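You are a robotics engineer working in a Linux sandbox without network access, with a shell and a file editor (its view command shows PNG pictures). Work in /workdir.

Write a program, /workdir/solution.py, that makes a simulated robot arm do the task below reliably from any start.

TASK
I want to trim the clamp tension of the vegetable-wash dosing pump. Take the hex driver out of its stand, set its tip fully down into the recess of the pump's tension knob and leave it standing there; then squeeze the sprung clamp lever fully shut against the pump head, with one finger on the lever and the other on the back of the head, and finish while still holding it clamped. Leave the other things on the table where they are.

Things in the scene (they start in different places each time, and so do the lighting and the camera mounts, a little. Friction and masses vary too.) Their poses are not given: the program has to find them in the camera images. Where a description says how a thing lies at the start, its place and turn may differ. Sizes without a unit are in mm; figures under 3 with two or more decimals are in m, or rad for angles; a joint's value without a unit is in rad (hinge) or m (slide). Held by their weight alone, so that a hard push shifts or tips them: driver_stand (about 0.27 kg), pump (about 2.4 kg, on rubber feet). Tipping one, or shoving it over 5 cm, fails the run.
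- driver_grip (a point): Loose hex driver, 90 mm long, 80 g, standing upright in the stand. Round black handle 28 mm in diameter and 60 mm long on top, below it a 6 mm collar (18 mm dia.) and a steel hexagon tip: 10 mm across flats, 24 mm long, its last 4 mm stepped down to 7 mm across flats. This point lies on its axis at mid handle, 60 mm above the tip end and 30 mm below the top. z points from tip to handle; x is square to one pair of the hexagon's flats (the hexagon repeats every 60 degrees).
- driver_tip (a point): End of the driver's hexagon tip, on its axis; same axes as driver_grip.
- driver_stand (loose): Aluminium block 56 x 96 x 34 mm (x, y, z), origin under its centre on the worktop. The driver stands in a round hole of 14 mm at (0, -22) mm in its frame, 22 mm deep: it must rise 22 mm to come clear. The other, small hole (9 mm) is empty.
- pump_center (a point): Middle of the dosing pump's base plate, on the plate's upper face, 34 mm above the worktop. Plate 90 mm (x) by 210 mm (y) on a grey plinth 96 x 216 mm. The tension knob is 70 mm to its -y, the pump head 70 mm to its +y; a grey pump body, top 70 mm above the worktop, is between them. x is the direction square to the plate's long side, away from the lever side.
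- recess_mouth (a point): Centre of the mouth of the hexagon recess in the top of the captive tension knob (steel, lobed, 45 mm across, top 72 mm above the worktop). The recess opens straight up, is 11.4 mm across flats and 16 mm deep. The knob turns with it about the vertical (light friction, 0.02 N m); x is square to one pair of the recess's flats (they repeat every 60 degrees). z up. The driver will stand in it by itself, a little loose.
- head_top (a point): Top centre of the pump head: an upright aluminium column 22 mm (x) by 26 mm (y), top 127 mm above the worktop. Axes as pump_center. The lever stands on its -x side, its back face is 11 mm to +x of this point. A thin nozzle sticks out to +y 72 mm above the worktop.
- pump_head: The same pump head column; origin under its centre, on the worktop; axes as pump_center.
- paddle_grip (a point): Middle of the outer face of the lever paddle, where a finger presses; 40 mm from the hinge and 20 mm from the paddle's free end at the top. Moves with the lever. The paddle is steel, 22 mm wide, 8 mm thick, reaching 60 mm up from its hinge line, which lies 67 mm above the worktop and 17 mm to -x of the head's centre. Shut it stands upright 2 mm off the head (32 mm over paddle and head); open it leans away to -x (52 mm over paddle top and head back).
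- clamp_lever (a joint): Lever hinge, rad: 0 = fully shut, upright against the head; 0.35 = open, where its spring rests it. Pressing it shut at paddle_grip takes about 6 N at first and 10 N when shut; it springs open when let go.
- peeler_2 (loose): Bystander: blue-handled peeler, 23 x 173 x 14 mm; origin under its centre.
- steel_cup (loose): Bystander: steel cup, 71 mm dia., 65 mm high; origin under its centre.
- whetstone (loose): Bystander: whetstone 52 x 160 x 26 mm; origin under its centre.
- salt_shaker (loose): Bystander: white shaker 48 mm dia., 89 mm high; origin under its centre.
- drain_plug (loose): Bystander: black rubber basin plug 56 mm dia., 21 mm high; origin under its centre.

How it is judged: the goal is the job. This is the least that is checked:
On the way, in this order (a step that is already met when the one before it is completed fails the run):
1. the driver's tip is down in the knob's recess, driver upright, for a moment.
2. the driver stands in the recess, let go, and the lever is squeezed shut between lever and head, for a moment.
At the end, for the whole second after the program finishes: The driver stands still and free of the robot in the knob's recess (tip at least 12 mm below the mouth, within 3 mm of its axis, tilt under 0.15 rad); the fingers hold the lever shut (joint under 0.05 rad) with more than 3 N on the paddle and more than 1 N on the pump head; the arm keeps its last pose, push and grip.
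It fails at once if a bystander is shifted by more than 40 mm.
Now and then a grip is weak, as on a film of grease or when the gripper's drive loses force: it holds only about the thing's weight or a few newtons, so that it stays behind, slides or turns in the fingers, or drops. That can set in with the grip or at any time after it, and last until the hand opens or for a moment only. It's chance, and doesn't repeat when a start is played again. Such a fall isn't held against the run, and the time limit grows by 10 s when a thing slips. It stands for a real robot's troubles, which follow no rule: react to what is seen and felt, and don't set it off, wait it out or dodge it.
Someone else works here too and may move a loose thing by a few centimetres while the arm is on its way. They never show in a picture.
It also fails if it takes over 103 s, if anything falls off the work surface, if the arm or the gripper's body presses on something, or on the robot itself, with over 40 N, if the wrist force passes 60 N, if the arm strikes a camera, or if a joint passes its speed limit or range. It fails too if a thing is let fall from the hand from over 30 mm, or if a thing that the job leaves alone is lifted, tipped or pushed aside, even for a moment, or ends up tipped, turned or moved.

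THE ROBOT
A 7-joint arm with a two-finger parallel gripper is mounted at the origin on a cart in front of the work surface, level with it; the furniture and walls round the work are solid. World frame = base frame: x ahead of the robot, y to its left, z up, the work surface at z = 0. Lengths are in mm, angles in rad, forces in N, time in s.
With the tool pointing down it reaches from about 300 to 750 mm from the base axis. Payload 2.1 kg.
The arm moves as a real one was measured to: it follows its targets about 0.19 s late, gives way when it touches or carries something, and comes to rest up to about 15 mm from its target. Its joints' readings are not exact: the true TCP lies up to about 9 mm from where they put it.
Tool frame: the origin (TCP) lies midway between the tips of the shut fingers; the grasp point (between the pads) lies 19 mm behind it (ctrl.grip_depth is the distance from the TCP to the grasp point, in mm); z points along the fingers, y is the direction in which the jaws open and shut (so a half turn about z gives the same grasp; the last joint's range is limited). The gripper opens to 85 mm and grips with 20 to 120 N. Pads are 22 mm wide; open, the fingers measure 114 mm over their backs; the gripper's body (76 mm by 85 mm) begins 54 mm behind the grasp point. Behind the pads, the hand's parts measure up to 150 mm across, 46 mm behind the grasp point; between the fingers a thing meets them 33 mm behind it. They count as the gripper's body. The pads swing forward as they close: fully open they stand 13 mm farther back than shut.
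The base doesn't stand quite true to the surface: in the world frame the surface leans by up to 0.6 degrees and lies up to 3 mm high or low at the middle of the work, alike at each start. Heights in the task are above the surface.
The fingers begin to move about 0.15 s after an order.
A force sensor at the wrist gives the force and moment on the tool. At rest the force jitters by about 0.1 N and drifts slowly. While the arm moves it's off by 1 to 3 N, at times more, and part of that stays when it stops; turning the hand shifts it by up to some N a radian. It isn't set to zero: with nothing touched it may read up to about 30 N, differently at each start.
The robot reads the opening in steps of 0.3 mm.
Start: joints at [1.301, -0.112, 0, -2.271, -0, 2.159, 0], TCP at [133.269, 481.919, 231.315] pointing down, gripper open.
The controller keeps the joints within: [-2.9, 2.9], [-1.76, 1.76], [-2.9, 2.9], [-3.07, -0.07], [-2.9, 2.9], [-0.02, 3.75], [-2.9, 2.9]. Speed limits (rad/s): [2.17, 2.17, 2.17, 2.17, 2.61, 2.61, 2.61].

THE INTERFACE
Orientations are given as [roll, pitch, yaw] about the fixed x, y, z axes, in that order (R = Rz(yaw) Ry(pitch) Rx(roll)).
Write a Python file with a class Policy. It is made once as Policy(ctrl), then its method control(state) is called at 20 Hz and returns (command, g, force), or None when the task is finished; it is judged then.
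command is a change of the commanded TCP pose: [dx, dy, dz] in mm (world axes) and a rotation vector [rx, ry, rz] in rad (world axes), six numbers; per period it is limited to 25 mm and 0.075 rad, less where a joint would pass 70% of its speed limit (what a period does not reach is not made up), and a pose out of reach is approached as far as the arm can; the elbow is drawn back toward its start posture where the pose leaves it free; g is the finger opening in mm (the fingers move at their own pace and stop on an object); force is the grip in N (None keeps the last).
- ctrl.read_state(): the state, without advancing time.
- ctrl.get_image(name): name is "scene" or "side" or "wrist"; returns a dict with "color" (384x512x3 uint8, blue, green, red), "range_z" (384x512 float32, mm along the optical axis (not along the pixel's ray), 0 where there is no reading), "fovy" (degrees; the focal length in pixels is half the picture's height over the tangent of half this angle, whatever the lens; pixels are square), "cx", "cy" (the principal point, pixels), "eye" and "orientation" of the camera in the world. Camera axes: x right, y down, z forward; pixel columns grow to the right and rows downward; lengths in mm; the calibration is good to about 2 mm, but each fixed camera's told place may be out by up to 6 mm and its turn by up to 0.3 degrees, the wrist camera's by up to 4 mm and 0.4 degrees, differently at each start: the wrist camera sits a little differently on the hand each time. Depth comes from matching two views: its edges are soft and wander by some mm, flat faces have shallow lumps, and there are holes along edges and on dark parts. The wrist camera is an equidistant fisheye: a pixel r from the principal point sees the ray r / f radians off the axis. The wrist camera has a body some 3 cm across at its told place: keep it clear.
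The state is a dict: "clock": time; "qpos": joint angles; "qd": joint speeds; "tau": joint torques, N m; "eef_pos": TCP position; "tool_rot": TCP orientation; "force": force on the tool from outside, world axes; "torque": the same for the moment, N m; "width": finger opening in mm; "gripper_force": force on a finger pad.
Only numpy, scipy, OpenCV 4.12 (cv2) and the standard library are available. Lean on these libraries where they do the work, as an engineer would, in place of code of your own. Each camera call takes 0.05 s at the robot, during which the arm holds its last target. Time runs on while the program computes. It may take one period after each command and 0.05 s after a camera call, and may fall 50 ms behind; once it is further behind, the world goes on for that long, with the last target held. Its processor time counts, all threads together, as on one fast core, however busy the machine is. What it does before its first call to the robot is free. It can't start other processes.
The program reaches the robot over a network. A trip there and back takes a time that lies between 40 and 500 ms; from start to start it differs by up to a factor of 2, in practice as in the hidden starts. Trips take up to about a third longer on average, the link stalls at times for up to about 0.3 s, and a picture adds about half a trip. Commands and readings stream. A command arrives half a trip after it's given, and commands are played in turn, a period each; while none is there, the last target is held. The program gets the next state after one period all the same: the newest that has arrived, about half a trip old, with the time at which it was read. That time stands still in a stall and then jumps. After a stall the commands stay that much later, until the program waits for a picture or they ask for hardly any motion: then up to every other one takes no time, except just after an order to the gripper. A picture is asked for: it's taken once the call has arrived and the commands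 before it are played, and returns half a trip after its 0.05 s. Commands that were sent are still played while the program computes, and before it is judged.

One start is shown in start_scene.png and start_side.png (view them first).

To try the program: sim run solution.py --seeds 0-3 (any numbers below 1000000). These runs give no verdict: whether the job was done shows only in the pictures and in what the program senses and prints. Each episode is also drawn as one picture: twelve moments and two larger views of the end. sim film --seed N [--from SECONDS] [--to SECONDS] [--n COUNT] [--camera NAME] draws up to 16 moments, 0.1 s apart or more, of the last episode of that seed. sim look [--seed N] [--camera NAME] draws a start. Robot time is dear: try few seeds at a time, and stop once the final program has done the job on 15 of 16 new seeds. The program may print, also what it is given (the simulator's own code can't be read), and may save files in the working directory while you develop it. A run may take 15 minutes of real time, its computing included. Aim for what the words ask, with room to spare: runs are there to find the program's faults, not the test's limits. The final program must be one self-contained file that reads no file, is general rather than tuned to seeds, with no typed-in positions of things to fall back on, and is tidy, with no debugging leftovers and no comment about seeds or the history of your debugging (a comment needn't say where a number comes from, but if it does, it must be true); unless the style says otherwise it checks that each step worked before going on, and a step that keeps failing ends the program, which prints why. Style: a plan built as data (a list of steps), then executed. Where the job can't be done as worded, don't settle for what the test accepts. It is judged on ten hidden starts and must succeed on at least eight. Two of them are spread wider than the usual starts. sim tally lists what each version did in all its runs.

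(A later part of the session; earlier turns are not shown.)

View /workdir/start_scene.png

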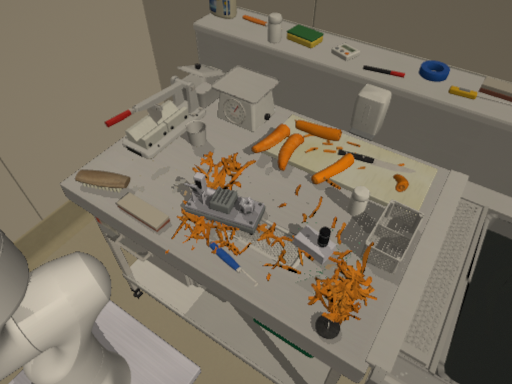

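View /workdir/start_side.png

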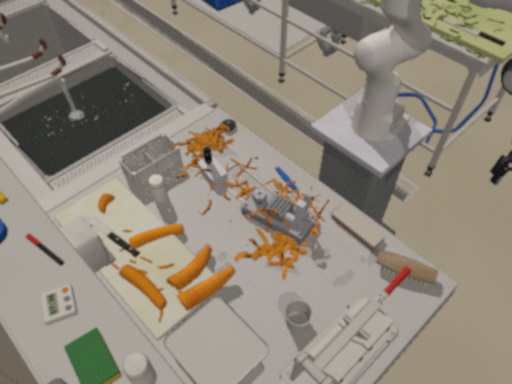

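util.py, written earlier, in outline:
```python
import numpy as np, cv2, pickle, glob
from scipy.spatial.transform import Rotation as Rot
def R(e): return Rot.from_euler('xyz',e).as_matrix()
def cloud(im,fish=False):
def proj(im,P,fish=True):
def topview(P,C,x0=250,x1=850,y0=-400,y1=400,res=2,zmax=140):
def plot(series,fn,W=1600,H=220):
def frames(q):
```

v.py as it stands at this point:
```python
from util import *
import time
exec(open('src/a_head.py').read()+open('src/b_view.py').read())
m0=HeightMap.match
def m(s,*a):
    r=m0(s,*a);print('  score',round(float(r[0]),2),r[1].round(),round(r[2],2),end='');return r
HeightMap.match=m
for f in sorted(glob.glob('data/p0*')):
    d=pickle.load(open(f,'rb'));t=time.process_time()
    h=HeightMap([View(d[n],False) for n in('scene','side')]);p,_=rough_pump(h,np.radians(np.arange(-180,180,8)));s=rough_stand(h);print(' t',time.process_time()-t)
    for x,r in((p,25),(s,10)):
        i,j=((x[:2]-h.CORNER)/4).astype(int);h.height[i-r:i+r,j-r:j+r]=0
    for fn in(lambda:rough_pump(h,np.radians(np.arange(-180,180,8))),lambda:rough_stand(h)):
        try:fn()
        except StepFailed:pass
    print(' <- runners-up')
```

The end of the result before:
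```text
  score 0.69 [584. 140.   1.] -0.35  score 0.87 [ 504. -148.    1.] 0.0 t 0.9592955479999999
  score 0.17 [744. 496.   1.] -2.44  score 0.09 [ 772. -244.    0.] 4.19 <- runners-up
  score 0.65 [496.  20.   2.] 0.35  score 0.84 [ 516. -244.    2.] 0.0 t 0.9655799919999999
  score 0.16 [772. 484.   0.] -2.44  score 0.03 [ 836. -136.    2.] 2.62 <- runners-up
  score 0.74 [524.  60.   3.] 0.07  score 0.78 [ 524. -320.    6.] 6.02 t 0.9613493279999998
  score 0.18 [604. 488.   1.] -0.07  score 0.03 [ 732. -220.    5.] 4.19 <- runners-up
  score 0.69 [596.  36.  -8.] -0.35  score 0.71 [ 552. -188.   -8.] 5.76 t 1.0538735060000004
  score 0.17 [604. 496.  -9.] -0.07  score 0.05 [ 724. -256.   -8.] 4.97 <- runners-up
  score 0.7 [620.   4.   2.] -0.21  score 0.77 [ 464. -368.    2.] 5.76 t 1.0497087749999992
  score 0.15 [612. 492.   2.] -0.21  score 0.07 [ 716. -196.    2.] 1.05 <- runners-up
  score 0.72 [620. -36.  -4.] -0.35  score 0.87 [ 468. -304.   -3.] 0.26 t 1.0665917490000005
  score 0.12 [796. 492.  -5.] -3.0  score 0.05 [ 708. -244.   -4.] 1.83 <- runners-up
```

```bash
cd /workdir; cat > src/e_arm.py <<'E'
# ---------------------------------------------------------------- the arm

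# Modified Denavit-Hartenberg rows (a, d, alpha), and the TCP's distance from the last joint.
LINKS = [(0, 333, 0), (0, 0, -np.pi / 2), (0, 316, np.pi / 2), (82.5, 0, np.pi / 2),
         (-82.5, 384, -np.pi / 2), (0, 0, np.pi / 2), (88, 0, np.pi / 2)]
TOOL_LENGTH = 280.4
JOINT_LOW = np.array([-2.9, -1.76, -2.9, -3.07, -2.9, -0.02, -2.9])
JOINT_HIGH = np.array([2.9, 1.76, 2.9, -0.07, 2.9, 3.75, 2.9])
# A rough model of the arm's springs and joint friction, used only to size the dither.
JOINT_STIFFNESS = np.diag([40, 30, 50, 25, 35, 25, 10])
TOOL_STIFFNESS = np.diag([4e-4] * 3 + [15] * 3)
DITHER_TORQUE = np.array([1.35, 1.35, 1.35, 1.2, 0.9, 1.0, 0.5])
DITHER_SIGNS = np.array([[a, b, a, b, a, b, a] for a, b in ((1, 1), (1, -1), (-1, -1), (-1, 1))])
OPEN = 85.0


def kinematics(q):
    """TCP position, orientation and Jacobian at these joint angles."""
    frame, joints = np.eye(4), []
    for (a, d, alpha), angle in zip(LINKS, q):
        c, s, ca, sa = np.cos(angle), np.sin(angle), np.cos(alpha), np.sin(alpha)
        frame = frame @ [[c, -s, 0, a], [s * ca, c * ca, -sa, -d * sa],
                         [s * sa, c * sa, ca, d * ca], [0, 0, 0, 1]]
        joints.append(frame[:3, 2:].T)
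    axes, origins = np.transpose(joints, (1, 0, 2))
    tcp = origins[-1] + TOOL_LENGTH * axes[-1]
    return tcp, Rotation.from_matrix(frame[:3, :3]), np.c_[np.cross(axes, tcp - origins), axes].T


def pose_gap(pos, turn, from_pos, from_turn):
    return np.r_[pos - from_pos, (turn * from_turn.inv()).as_rotvec()]


class Arm:
    """Turns a goal pose into commands. Its motions are generators that yield once a period.

    Joint friction and load leave the arm several mm from its target. For fine work a 5 Hz
    dither on the target keeps the joints from sticking, and the steady gap that remains (sag)
    is learnt from the joint readings and added to the target.
    """

    def __init__(self, state):
        self.recent = deque(maxlen=4)
        self.sense(state)
        self.goal_pos, self.goal_turn = self.pos, self.turn
        self.sent_pos, self.sent_turn = self.pos, self.turn
        self.targets = deque([(self.pos, self.turn)], maxlen=40)
        self.sag = np.zeros(6)
        self.lag = 0.8
        self.dithering = self.learning = False
        self.opening, self.grip_force = OPEN, 40.0
        self.ticks = 0

    def sense(self, state):
        self.state = state
        self.recent.append(state)
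        self.pos = np.array(state["eef_pos"])
        self.turn = Rotation.from_euler("xyz", state["tool_rot"])

    def mean(self, key):
        """A reading averaged over one cycle of the dither."""
        return np.mean([state[key] for state in self.recent], axis=0)

    def command(self):
        self.ticks += 1
        if self.learning:
            answered = self.targets[-min(len(self.targets), round(self.lag / PERIOD))]
            self.sag += 0.12 * (pose_gap(*answered, self.pos, self.turn) - self.sag)
            limit = np.repeat([18.0, 0.05], 3)
            self.sag = np.clip(self.sag, -limit, limit)
        pos = self.goal_pos + self.sag[:3]
        turn = Rotation.from_rotvec(self.sag[3:]) * self.goal_turn
        self.targets.append((pos, turn))
        if self.dithering:
            jacobian = kinematics(self.state["qpos"])[2]
            stiffness = jacobian.T @ TOOL_STIFFNESS @ jacobian + JOINT_STIFFNESS
            torque = DITHER_TORQUE * DITHER_SIGNS[self.ticks % 4]
            dither = jacobian @ np.linalg.solve(stiffness, torque)
            pos, turn = pos + dither[:3], Rotation.from_rotvec(dither[3:]) * turn
        change = pose_gap(pos, turn, self.sent_pos, self.sent_turn)
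        change /= max(1, np.linalg.norm(change[:3]) / 24.5, np.linalg.norm(change[3:]) / 0.074)
        self.sent_pos = self.sent_pos + change[:3]
        self.sent_turn = Rotation.from_rotvec(change[3:]) * self.sent_turn
        return change, self.opening, self.grip_force

    def wait(self, seconds):
        for _ in range(round(seconds / PERIOD)):
            yield

    def move(self, pos, turn=None, speed=220.0, fine=False):
        """Glide the goal along a straight line at this mean speed."""
        self.dithering, self.learning = fine, False
        from_pos, from_turn = self.goal_pos, self.goal_turn
        gap = pose_gap(pos, from_turn if turn is None else turn, from_pos, from_turn)
        seconds = 0.3 + max(np.linalg.norm(gap[:3]) / speed, np.linalg.norm(gap[3:]) / 0.85)
        for t in np.linspace(0, 1, round(seconds / PERIOD) + 1)[1:]:
            part = gap * t * t * (3 - 2 * t)
            self.goal_pos = from_pos + part[:3]
            self.goal_turn = Rotation.from_rotvec(part[3:]) * from_turn
            yield

    def settle(self, tolerance, patience=3.0):
        """In free air, work the arm onto its goal."""
        self.dithering = True
        yield from self.wait(self.lag)
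        self.learning = True
        for _ in self.wait(patience):
            yield
            if np.linalg.norm(self.mean("eef_pos") - self.goal_pos) < tolerance:
                break
        self.learning = False

    def rest(self, seconds=0.15):
        self.dithering = self.learning = False
        yield from self.wait(seconds)


E
cat > src/probe3.txt <<'E'
import pickle
class Policy:
    def __init__(s,c): s.c=c; s.a=None; s.ims=[]; s.log=[]
    def snap(s):
        yield from s.a.rest()
        t=s.a.state['clock'];im=s.c.get_image('wrist'); im['state']=s.c.read_state(); s.ims.append(im); s.a.sense(im['state'])
        s.a.lag=.6*(im['state']['clock']-t)+.35
        print(round(t,1),round(s.a.lag,2),(s.a.pos-s.a.goal_pos).round(2),s.a.sag.round(3),s.a.state['width'],s.a.state['gripper_force'],s.a.state['force'].round(1))
        return View(im,True)
    def top(s,v,p,z,r):
        pl=worktop_plane(v);P=v.points[v.plain];P=P[abs(height_above(pl,P)-z)<4]
        for i in range(4): p=P[np.hypot(*(P-p)[:,:2].T)<r].mean(0)
        return p
    def run(s):
        a=s.a
        fx=[s.c.get_image(n) for n in('scene','side')]
        h=HeightMap([View(i,False) for i in fx]);p,yaw=rough_pump(h,np.radians(np.arange(-180,180,8)));d=rough_stand(h)
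        k=p+70*heading(yaw-np.pi/2);T=hand_turn(0,.5)
        yield from a.move(k+[0,0,230],T)
        yield from a.move(d+[0,0,135],T); yield from a.settle(2)
        v=yield from s.snap(); d=s.top(v,d,102,25)
        g=d-[0,0,20]+T.apply([0,0,19])
        yield from a.move(g,T,50,True); yield from a.settle(.7)
        yield from s.snap()
        a.opening=0;a.grip_force=80; yield from a.wait(1.5)
        yield from s.snap()
        yield from a.move(g+[0,0,35],T,30,True);yield from a.move(g+[0,0,90],T,100); yield from a.settle(2)
        yield from s.snap()
        o=g-d+[0,0,90]
        yield from a.move(k+o+[0,0,100],T);yield from a.settle(1)
        v=yield from s.snap(); k=s.top(v,k,72,28)
        for y,z in((0,10),(.3,10),(.6,5),(-.3,5)):
            Z=Rotation.from_euler('z',y)
            yield from a.move(k+Z.apply(o)+[0,0,z],Z*T,50,True);yield from a.settle(.4)
            yield from s.snap()
        pickle.dump((s.ims,s.log),open('data/p3_%d.pkl'%abs(fx[0]['eye'][0]*1000),'wb'))
    def control(s,st):
        if s.a is None: s.a=Arm(st); s.g=s.run()
        s.a.sense(st)
        if next(s.g,1): return None
        s.log.append((st,s.a.goal_pos,s.a.sag.copy()))
        return s.a.command()
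E
cat src/a_head.py src/b_view.py src/e_arm.py src/probe3.txt > probe3.py; sim run probe3.py --seeds 0-2; ls data
```

```text
seed 0: ran (46.64 s, 0.92 s of it while the program computed)
  peaks (forces smoothed over 0.04 s; joint_speed as a share of its limit): {'wrist_N': 2.14, 'joint_speed': 0.62}
  printed:
    9.3 0.75 [ 1.68 -0.24 -1.23] [ 2.082e+00 -3.021e+00  3.546e+00 -2.000e-03 -7.000e-03  1.000e-03] 84.888 0.0 [ 3.5  4.6 -9.5]
    13.2 0.76 [ 0.81 -0.42 -0.42] [ 2.324e+00 -3.906e+00  2.806e+00 -3.000e-03 -7.000e-03 -1.000e-03] 84.888 0.0 [ 4.   5.  -9.5]
    15.5 0.75 [1.7  0.03 0.41] [ 2.324e+00 -3.906e+00  2.806e+00 -3.000e-03 -7.000e-03 -1.000e-03] 25.938000000000002 78.40792684924963 [  3.6   4.8 -10.4]
    20.4 0.76 [-0.4   0.63 -0.51] [ 2.680e-01 -2.194e+00  5.841e+00 -4.000e-03 -5.000e-03  1.000e-03] 25.938000000000002 78.57647423850722 [  4.    5.  -10.2]
    24.5 0.76 [ 1.13 -0.33 -0.25] [ 4.293 -3.104  5.413 -0.006 -0.011  0.   ] 25.938000000000002 78.5327679447073 [  3.8   5.  -10.6]
    29.6 0.9 [-1.55  0.23  0.6 ] [ 1.112e+00 -2.438e+00  6.158e+00 -1.000e-03 -8.000e-03 -1.000e-03] 25.938000000000002 78.54757742999936 [  4.2   5.2 -10.2]
    33.4 0.76 [ 0.12 -0.51  0.02] [ 2.505e+00 -1.942e+00  5.936e+00 -0.000e+00 -7.000e-03 -1.000e-03] 25.938000000000002 78.46692047081888 [  3.8   5.4 -10.4]
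    38.5 0.76 [-0.07 -0.11  0.24] [ 1.904e+00 -1.517e+00  5.718e+00 -1.000e-03 -7.000e-03 -2.000e-03] 25.938000000000002 78.4904967379407 [  3.7   6.3 -10.3]
    44.4 0.76 [-0.63  0.31 -0.18] [-0.065 12.117 11.053  0.028 -0.019 -0.05 ] 25.938000000000002 78.54037666380464 [  4.1   4.6 -10.3]
seed 1: ran (57.69 s, 0.87 s of it while the program computed)
  peaks (forces smoothed over 0.04 s; joint_speed as a share of its limit): {'wrist_N': 3.13, 'joint_speed': 0.7}
  printed:
    10.7 0.84 [2.25 9.18 0.78] [ 5.719e+00 -1.800e+01 -9.299e+00  2.000e-03 -1.900e-02 -9.000e-03] 84.888 0.0 [-0.1 -6.1 -3. ]
    17.1 0.84 [ 1.18 11.78 -1.55] [ 4.326e+00 -1.800e+01 -8.795e+00 -8.000e-03 -1.000e-02 -1.300e-02] 84.888 0.0 [-0.  -5.1 -2.9]
    19.6 0.84 [ 2.02 10.57 -0.2 ] [ 4.326e+00 -1.800e+01 -8.795e+00 -8.000e-03 -1.000e-02 -1.300e-02] 27.772000000000002 74.76341231027618 [-0.2 -6.1 -3.9]
    26.7 0.86 [-0.9  11.41 -1.08] [ 5.518e+00 -1.800e+01 -7.733e+00 -0.000e+00 -1.700e-02 -5.000e-03] 27.772000000000002 74.84084739466198 [-0.4 -6.1 -3.9]
    32.7 0.85 [0.2  3.01 0.53] [-1.2170e+00 -1.8000e+01 -1.1107e+01  3.1000e-02 -9.0000e-03  0.0000e+00] 27.772000000000002 74.95486147119664 [-0.6 -5.7 -3.8]
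    38.1 0.84 [ 21.2   -6.1  -13.07] [-1.0883e+01 -1.6213e+01 -7.2170e+00  5.0000e-02 -8.0000e-03  1.0000e-03] 27.772000000000002 75.05033679655753 [-0.2 -5.5 -3.3]
    43.6 0.84 [51.94 -0.72 -9.48] [-18.      4.648  18.      0.05    0.05    0.05 ] 27.772000000000002 75.0021094456315 [-0.3 -5.6 -3.6]
    49.1 0.85 [48.66 -0.23 -6.58] [-18.      6.887  18.      0.05    0.05    0.05 ] 27.772000000000002 74.86458586994559 [ 0.4 -6.3 -3.1]
    55.2 0.84 [ 38.99 -22.44  -1.5 ] [-18.     18.     18.      0.05   -0.039  -0.05 ] 27.772000000000002 75.0084094691556 [-0.2 -5.4 -3.5]
seed 2: ran (48.95 s, 0.87 s of it while the program computed)
  peaks (forces smoothed over 0.04 s; joint_speed as a share of its limit): {'wrist_N': 2.1, 'joint_speed': 0.7}; upsets: ['pump was moved 19 mm at 24.7 s']
  printed:
    8.9 0.84 [ 1.68  0.52 -0.39] [ 1.939e+00 -6.052e+00  1.971e+00  0.000e+00 -9.000e-03  2.000e-03] 84.888 0.0 [-0.4 -2.6 -8. ]
    14.9 0.85 [ 0.69 -0.13  0.16] [ 7.640e-01 -6.987e+00  9.100e-01 -2.000e-03 -6.000e-03  1.000e-03] 84.888 0.0 [-0.8 -2.3 -8.3]
    17.4 0.84 [0.38 0.13 1.75] [ 7.640e-01 -6.987e+00  9.100e-01 -2.000e-03 -6.000e-03  1.000e-03] 25.938000000000002 78.54942458448932 [-0.4 -2.8 -9.3]
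    22.6 0.85 [-1.24  0.22 -0.58] [-2.640e-01 -6.380e+00  3.807e+00 -5.000e-03 -6.000e-03  1.000e-03] 25.938000000000002 78.66298844455741 [-0.7 -2.3 -9.1]
    27.5 0.85 [ 0.44 -0.44  0.09] [ 3.752e+00 -6.473e+00  3.074e+00 -3.000e-03 -1.400e-02 -1.000e-03] 25.938000000000002 78.63671147497371 [-0.3 -2.6 -9.3]
    30.9 0.84 [ 1.11 -0.14 -0.03] [ 4.495 -6.566  2.712 -0.    -0.01   0.   ] 25.938000000000002 78.65477406070568 [-0.5 -2.2 -9.6]
    36.4 0.9 [-0.3  -0.13  0.32] [ 3.163 -7.801  2.551 -0.008 -0.012  0.011] 25.938000000000002 78.65572819020599 [-0.3 -2.1 -9.4]
    40.5 0.87 [ 0.89  0.09 -0.04] [ 4.251e+00 -7.285e+00  2.201e+00 -3.000e-03 -1.300e-02  1.300e-02] 25.938000000000002 78.58568782336079 [-0.4 -2.4 -9.9]
    46.5 0.85 [-0.5   0.01  0.69] [ 1.517 10.238  7.072  0.03  -0.024 -0.05 ] 25.938000000000002 78.68993377662264 [-0.8 -2.8 -9.9]
seed 0 drawn, picture: /workdir/pics/film_11_0.png
seed 1 drawn, picture: /workdir/pics/film_11_1.png
seed 2 drawn, picture: /workdir/pics/film_11_2.png
3 run
p0_10644.pkl
p0_15444.pkl
p0_4159.pkl
p0_5392.pkl
p0_6176.pkl
p0_725.pkl
p1.pkl
p2.pkl
p3_15444.pkl
p3_5392.pkl
p3_725.pkl
```

```bash
cd /workdir; cat > v.py <<'E'
from util import *
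exec(open('src/a_head.py').read()+open('src/b_view.py').read()+open('src/e_arm.py').read())
np.set_printoptions(suppress=True,linewidth=200)
q0=np.array([1.301,-.112,0,-2.271,0,2.159,0])
def ik(p,T,q):
    for i in range(150):
        a,b,J=kinematics(q);e=pose_gap(p,T,a,b);e/=max(1,np.linalg.norm(e[:3])/40,np.linalg.norm(e[3:])/.15);Ji=np.linalg.pinv(J)
        q=q+Ji@e+.05*(np.eye(7)-Ji@J)@(q0-q)
    J[:3]/=1000
    return q,np.linalg.svd(J)[1][-1]
for p in([450,-60,120],[650,-60,120],[470,-380,80]):
  for lean in(.5,.9):
    for yaw in(0,.6,1.,1.4,1.8,2.2):
        q,s=ik(np.array(p),hand_turn(yaw,lean),q0);print(p,lean,yaw,q.round(2),round(s,3))
cr=[];full=[]
for f in('725','5392','15444'):
    ims,log=pickle.load(open(f'data/p3_{f}.pkl','rb'))
    print(ims[0]['state']['qpos'].round(2),ims[5]['state']['qpos'].round(2))
    full.append(np.hstack([ims[k]['color'] for k in(0,1,5)]+[cv2.applyColorMap(np.clip((ims[5]['range_z']-100)*2,0,255).astype(np.uint8),20)]))
    cr.append(np.hstack([cv2.resize(ims[k]['color'][120:220,250:330],None,fx=5,fy=5,interpolation=0) for k in(3,4,5,6,7)]))
cv2.imwrite('pics/v.png',np.vstack(full));cv2.imwrite('pics/v2.png',np.vstack(cr))
E
python3 v.py
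```

View /workdir/pics/v.png

View /workdir/pics/v2.png

```text
[450, -60, 120] 0.5 0 [ 0.41 -0.18 -0.58 -2.94  0.06  3.29 -0.25] 0.037
[450, -60, 120] 0.5 0.6 [ 0.95 -0.47 -1.36 -2.82 -0.18  2.98 -0.87] 0.079
[450, -60, 120] 0.5 1.0 [ 1.08 -0.66 -1.54 -2.66 -0.37  2.67 -1.15] 0.118
[450, -60, 120] 0.5 1.4 [ 1.22 -0.85 -1.63 -2.47 -0.51  2.34 -1.39] 0.16
[450, -60, 120] 0.5 1.8 [ 1.38 -0.99 -1.67 -2.28 -0.6   2.03 -1.64] 0.185
[450, -60, 120] 0.5 2.2 [ 1.55 -1.08 -1.68 -2.12 -0.68  1.77 -1.9 ] 0.188
[450, -60, 120] 0.9 0 [ 0.27  0.31 -0.58 -3.02 -0.38  4.23  0.14] 0.111
[450, -60, 120] 0.9 0.6 [ 1.02 -0.89 -1.81 -2.91 -0.45  3.24 -1.09] 0.115
[450, -60, 120] 0.9 1.0 [ 1.01 -1.08 -1.76 -2.67 -0.41  2.68 -1.39] 0.174
[450, -60, 120] 0.9 1.4 [ 1.18 -1.21 -1.76 -2.38 -0.43  2.21 -1.58] 0.208
[450, -60, 120] 0.9 1.8 [ 1.42 -1.33 -1.74 -2.07 -0.51  1.79 -1.74] 0.196
[450, -60, 120] 0.9 2.2 [ 1.67 -1.42 -1.7  -1.78 -0.61  1.42 -1.91] 0.174
[650, -60, 120] 0.5 0 [ 0.11  0.31 -0.14 -2.26  0.6   3.05 -0.59] 0.095
[650, -60, 120] 0.5 0.6 [ 0.17  0.35 -0.32 -2.11  0.99  2.62 -1.55] 0.179
[650, -60, 120] 0.5 1.0 [ 1.77 -1.05 -1.86 -1.97 -0.77  2.4  -0.81] 0.181
[650, -60, 120] 0.5 1.4 [-0.1   0.52 -0.19 -1.75  0.7   2.09 -2.07] 0.168
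[650, -60, 120] 0.5 1.8 [-0.21  0.65 -0.06 -1.5   0.5   1.86 -2.28] 0.138
[650, -60, 120] 0.5 2.2 [-0.26  0.81  0.05 -1.21  0.29  1.63 -2.49] 0.102
[650, -60, 120] 0.9 0 [ 0.12  0.48 -0.34 -2.44 -0.37  3.85  0.3 ] 0.161
[650, -60, 120] 0.9 0.6 [ 1.7  -0.97 -2.02 -2.31 -0.48  3.19 -0.83] 0.191
[650, -60, 120] 0.9 1.0 [ 1.61 -1.3  -1.85 -2.05 -0.58  2.59 -1.15] 0.194
[650, -60, 120] 0.9 1.4 [ 1.76 -1.47 -1.75 -1.68 -0.58  2.04 -1.43] 0.16
[650, -60, 120] 0.9 1.8 [ 2.07 -1.6  -1.61 -1.15 -0.69  1.49 -1.7 ] 0.099
[650, -60, 120] 0.9 2.2 [  2.72   4.61  -3.14  -6.35  -8.76   5.32 -11.65] 0.094
[470, -380, 80] 0.5 0 [ 1.24 -0.69 -2.11 -2.31 -0.73  2.92 -0.37] 0.14
[470, -380, 80] 0.5 0.6 [ 1.13 -1.05 -1.9  -2.07 -0.72  2.4  -1.04] 0.188
[470, -380, 80] 0.5 1.0 [ 1.22 -1.2  -1.85 -1.85 -0.74  2.06 -1.41] 0.175
[470, -380, 80] 0.5 1.4 [ 1.36 -1.3  -1.8  -1.61 -0.8   1.74 -1.74] 0.154
[470, -380, 80] 0.5 1.8 [ 1.53 -1.36 -1.77 -1.39 -0.88  1.48 -2.08] 0.13
[470, -380, 80] 0.5 2.2 [ 1.69 -1.37 -1.77 -1.23 -0.99  1.3  -2.43] 0.112
[470, -380, 80] 0.9 0 [ 1.07 -0.97 -2.09 -2.45 -0.44  3.32 -0.94] 0.179
[470, -380, 80] 0.9 0.6 [ 0.98 -1.34 -1.89 -2.06 -0.53  2.44 -1.37] 0.195
[470, -380, 80] 0.9 1.0 [ 1.16 -1.49 -1.8  -1.69 -0.58  1.92 -1.6 ] 0.161
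[470, -380, 80] 0.9 1.4 [ 1.46 -1.61 -1.67 -1.21 -0.71  1.41 -1.84] 0.107
[470, -380, 80] 0.9 1.8 [-20.41  -4.98 -24.04  -2.07   7.94  10.79   0.63] 0.18
[470, -380, 80] 0.9 2.2 [ 3.01  4.18  0.2  12.    2.14 -6.1   8.73] 0.034
[-0.38  0.08 -0.21 -2.45  1.02  2.81 -1.51] [-0.36  0.16  0.21 -2.39  0.42  3.03 -0.57]
[-0.16  0.14 -0.1  -2.42  1.    2.97 -1.22] [-0.16  0.14  0.11 -2.45  0.25  3.09 -0.3 ]
[ 1.36 -0.26 -1.85 -2.54  0.1   3.06 -0.66] [ 0.04  0.06 -0.07 -2.63  0.36  3.21 -0.4 ]
```

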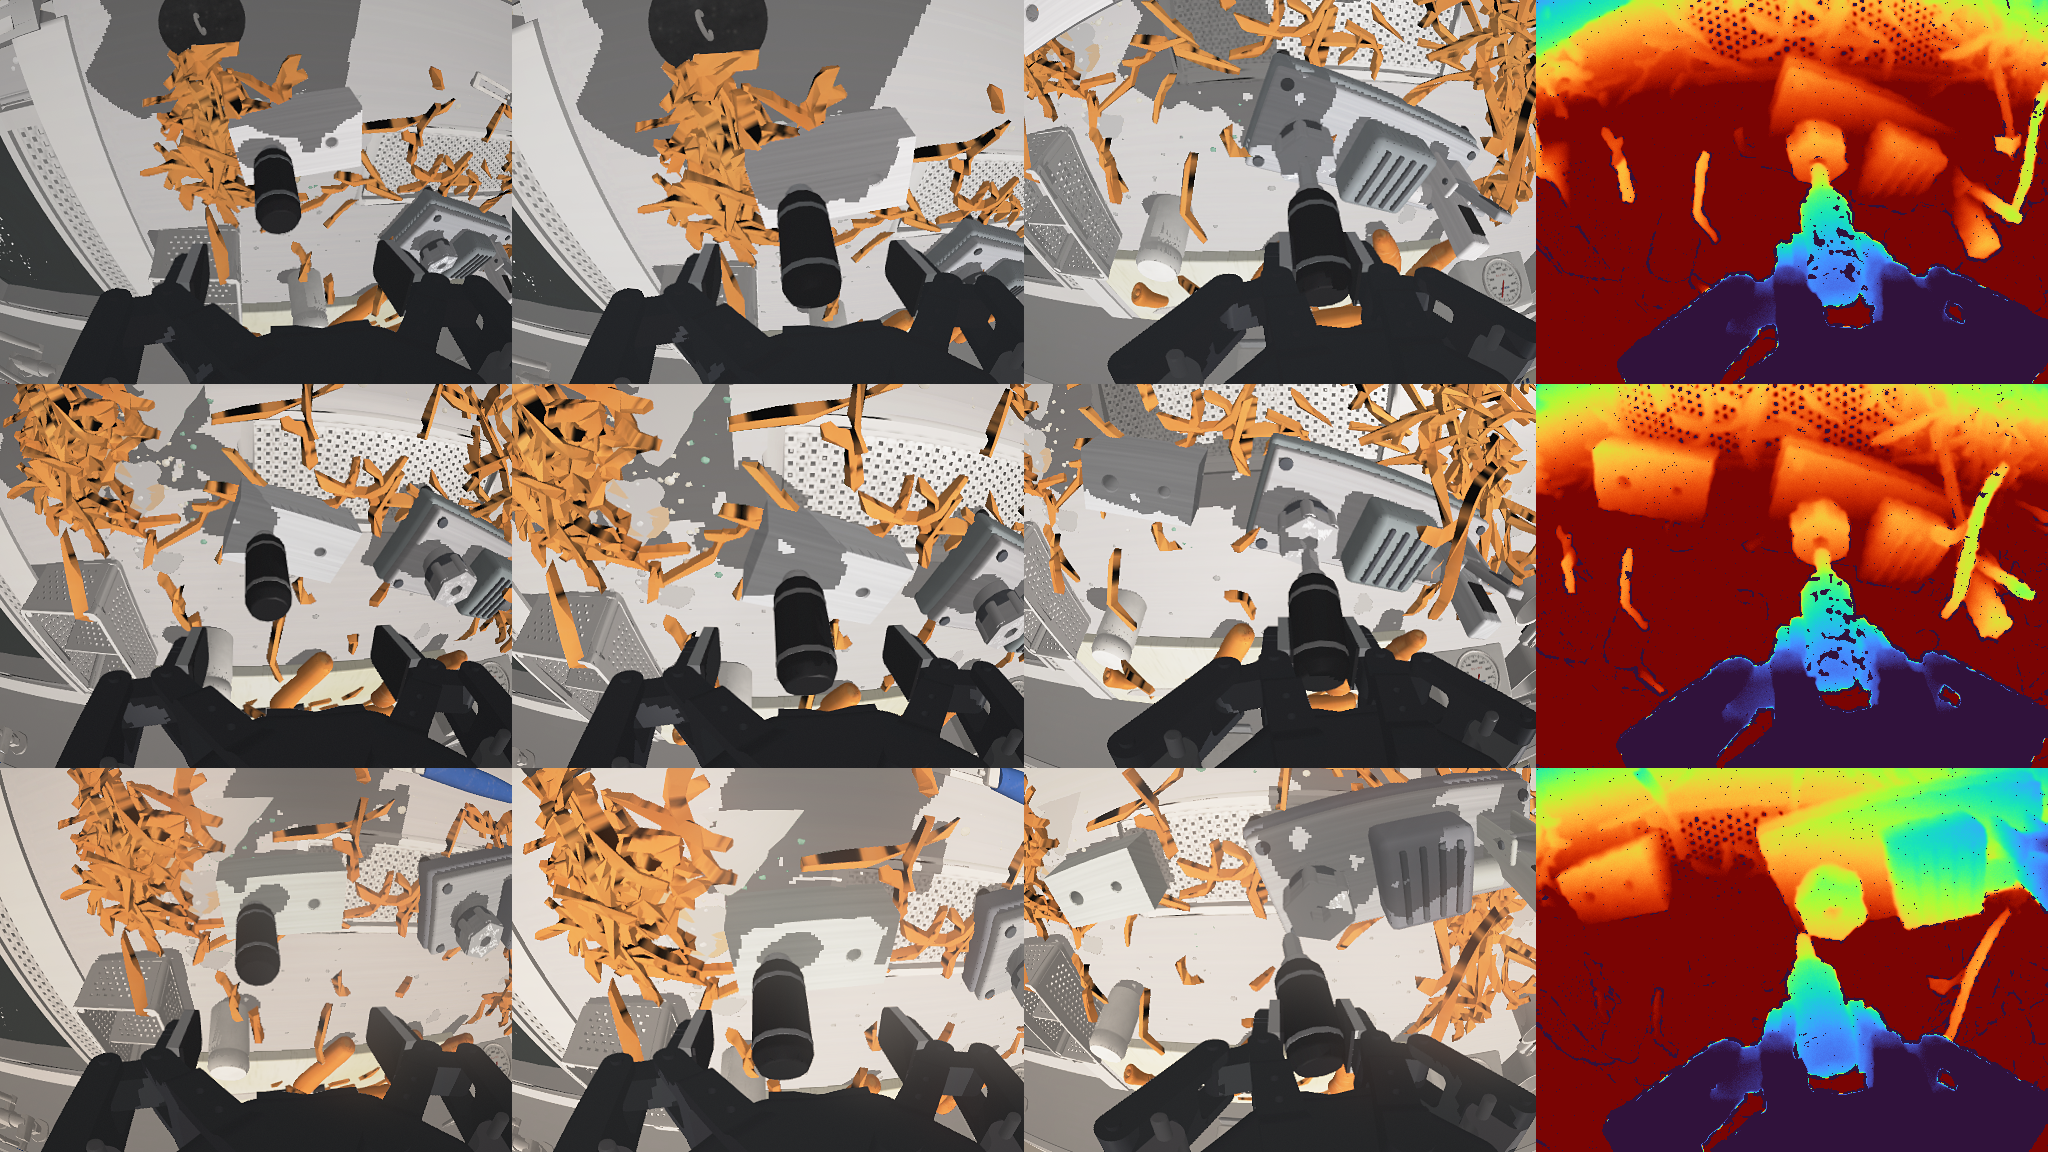

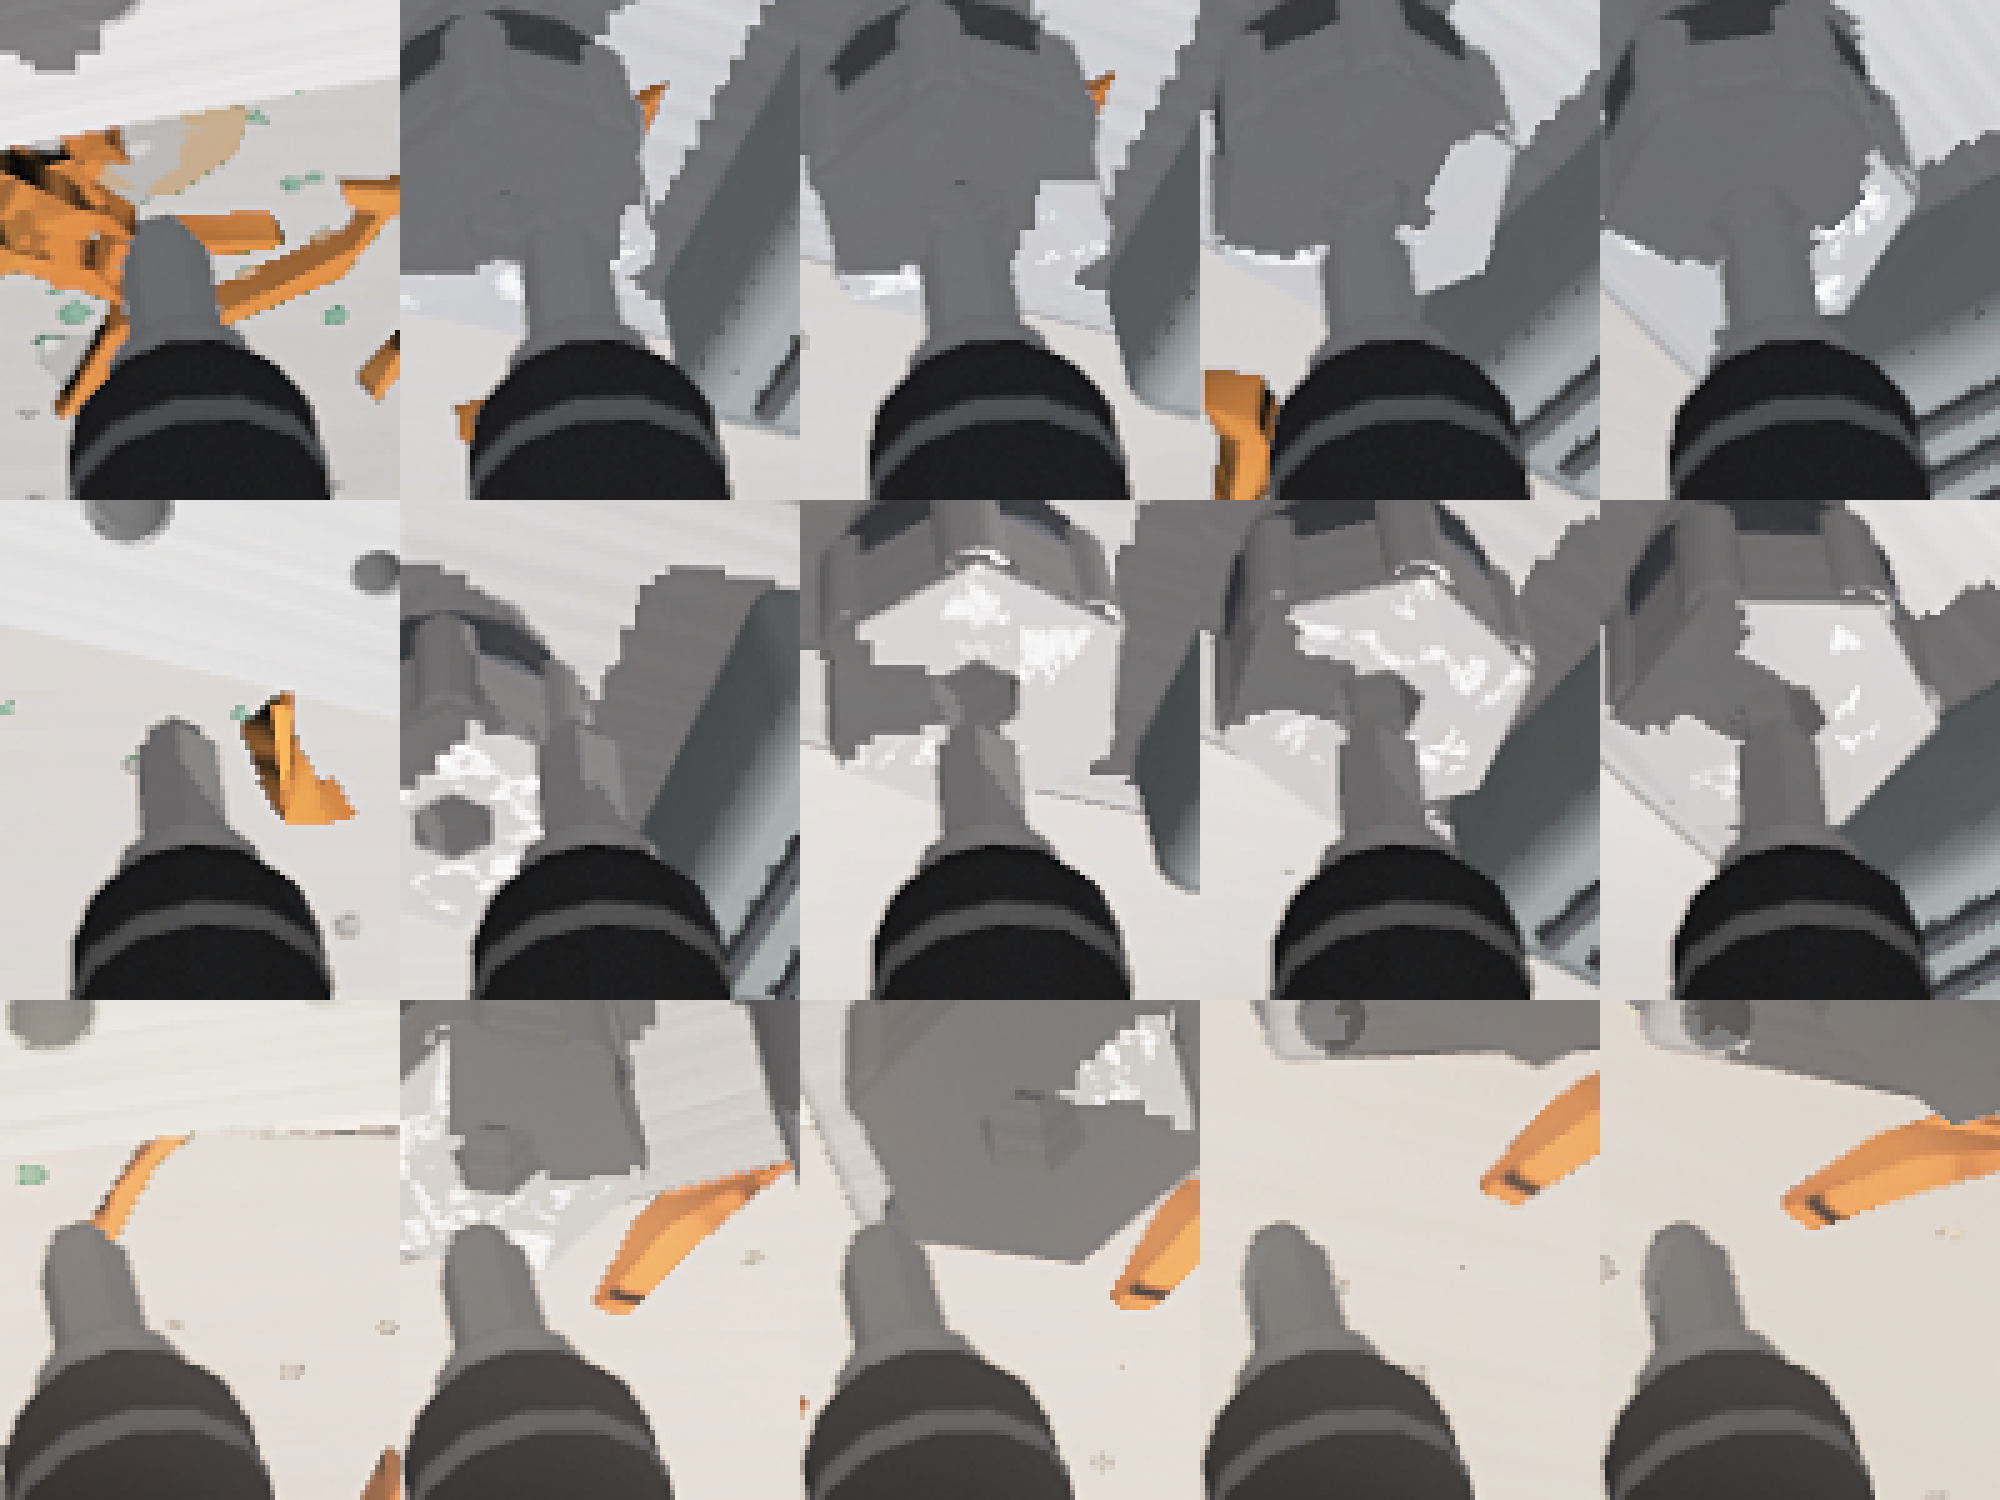

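```bash
cd /workdir; cat > v.py <<'E'
from util import *
exec(open('src/a_head.py').read()+open('src/b_view.py').read()+open('src/e_arm.py').read())
np.set_printoptions(suppress=True,linewidth=200)
q0=np.array([1.301,-.112,0,-2.271,0,2.159,0])
def ik(p,T,q):
    for i in range(80):
        a,b,J=kinematics(q);e=pose_gap(p,T,a,b);e/=max(1,np.linalg.norm(e[:3])/40,np.linalg.norm(e[3:])/.15);J0=J.copy();J[:,2]=0;Ji=np.linalg.pinv(J)
        q=q+Ji@e
    J[:3]/=1000
    return q,np.linalg.svd(J)[1][-1]
for p in([450,-60,120],[650,-60,120],[470,-380,80]):
  for lean in(.5,.85):
    for yaw in(.6,1.,1.4,1.8,2.2):
        q,s=ik(np.array(p),hand_turn(yaw+bearing(p),lean),q0);print(p,lean,yaw,q.round(2),round(s,3))
S=[]
for f in('725','15444'):
    ims,log=pickle.load(open(f'data/p3_{f}.pkl','rb'));t=[l[0]['clock'] for l in log]
    S+=[('q',t,[l[0]['qpos'] for l in log]),('err',t,np.clip([l[0]['eef_pos']-l[1] for l in log],-5,5)),('w',t,np.clip([l[0]['width'] for l in log],20,40))]
plot(S,'pics/v.png')
E
python3 v.py
```

View /workdir/pics/v.png

```text
[450, -60, 120] 0.5 0.6 [-0.13 -0.15 -0.   -2.75  1.18  2.85 -1.7 ] 0.088
[450, -60, 120] 0.5 1.0 [-0.27 -0.1  -0.   -2.66  0.94  2.57 -1.94] 0.154
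[450, -60, 120] 0.5 1.4 [-0.34 -0.01  0.   -2.51  0.73  2.34 -2.17] 0.22
[450, -60, 120] 0.5 1.8 [-0.35  0.1  -0.   -2.35  0.54  2.14 -2.38] 0.217
[450, -60, 120] 0.5 2.2 [-0.31  0.2  -0.   -2.2   0.37  1.99 -2.6 ] 0.206
[450, -60, 120] 0.85 0.6 [-3.87 -0.79 -0.   -4.64 -5.01  3.96  0.97] 0.117
[450, -60, 120] 0.85 1.0 [-0.46 -0.02  0.   -2.65  1.34  2.3  -2.45] 0.18
[450, -60, 120] 0.85 1.4 [-0.52  0.14 -0.   -2.43  0.98  2.05 -2.5 ] 0.222
[450, -60, 120] 0.85 1.8 [-0.49  0.3  -0.   -2.17  0.7   1.83 -2.58] 0.208
[450, -60, 120] 0.85 2.2 [-0.42  0.45  0.   -1.92  0.48  1.63 -2.7 ] 0.185
[650, -60, 120] 0.5 0.6 [-0.12  0.32 -0.   -2.15  0.86  2.76 -1.39] 0.146
[650, -60, 120] 0.5 1.0 [-0.2   0.38  0.   -2.01  0.77  2.48 -1.71] 0.187
[650, -60, 120] 0.5 1.4 [-0.25  0.48  0.   -1.81  0.63  2.2  -1.96] 0.174
[650, -60, 120] 0.5 1.8 [-0.26  0.62  0.   -1.56  0.49  1.93 -2.2 ] 0.146
[650, -60, 120] 0.5 2.2 [-0.24  0.77  0.   -1.28  0.35  1.68 -2.45] 0.11
[650, -60, 120] 0.85 0.6 [-0.18  0.32 -0.   -2.19  1.73  2.64 -2.25] 0.161
[650, -60, 120] 0.85 1.0 [-0.31  0.41  0.   -2.04  1.27  2.31 -2.2 ] 0.199
[650, -60, 120] 0.85 1.4 [-0.37  0.58  0.   -1.75  0.95  1.98 -2.24] 0.173
[650, -60, 120] 0.85 1.8 [-0.37  0.82 -0.   -1.33  0.72  1.62 -2.32] 0.121
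[650, -60, 120] 0.85 2.2 [-3.46  5.33 -0.    7.19  0.17 -1.46 -5.27] 0.192
[470, -380, 80] 0.5 0.6 [-0.68  0.3  -0.   -2.27  1.11  2.83 -1.64] 0.118
[470, -380, 80] 0.5 1.0 [-0.78  0.35 -0.   -2.17  0.91  2.57 -1.87] 0.184
[470, -380, 80] 0.5 1.4 [-0.84  0.43 -0.   -2.01  0.7   2.31 -2.08] 0.191
[470, -380, 80] 0.5 1.8 [-0.85  0.54 -0.   -1.8   0.53  2.07 -2.29] 0.171
[470, -380, 80] 0.5 2.2 [-0.82  0.66  0.   -1.58  0.36  1.85 -2.52] 0.146
[470, -380, 80] 0.85 0.6 [-1.09  0.61  0.   -2.23 -1.29  3.87  0.4 ] 0.107
[470, -380, 80] 0.85 1.0 [-0.91  0.4   0.   -2.18  1.37  2.33 -2.37] 0.207
[470, -380, 80] 0.85 1.4 [-0.97  0.54 -0.   -1.92  0.99  2.05 -2.37] 0.19
[470, -380, 80] 0.85 1.8 [-0.97  0.73  0.   -1.58  0.72  1.74 -2.43] 0.151
[470, -380, 80] 0.85 2.2 [-0.92  0.97  0.   -1.14  0.51  1.41 -2.54] 0.095
```

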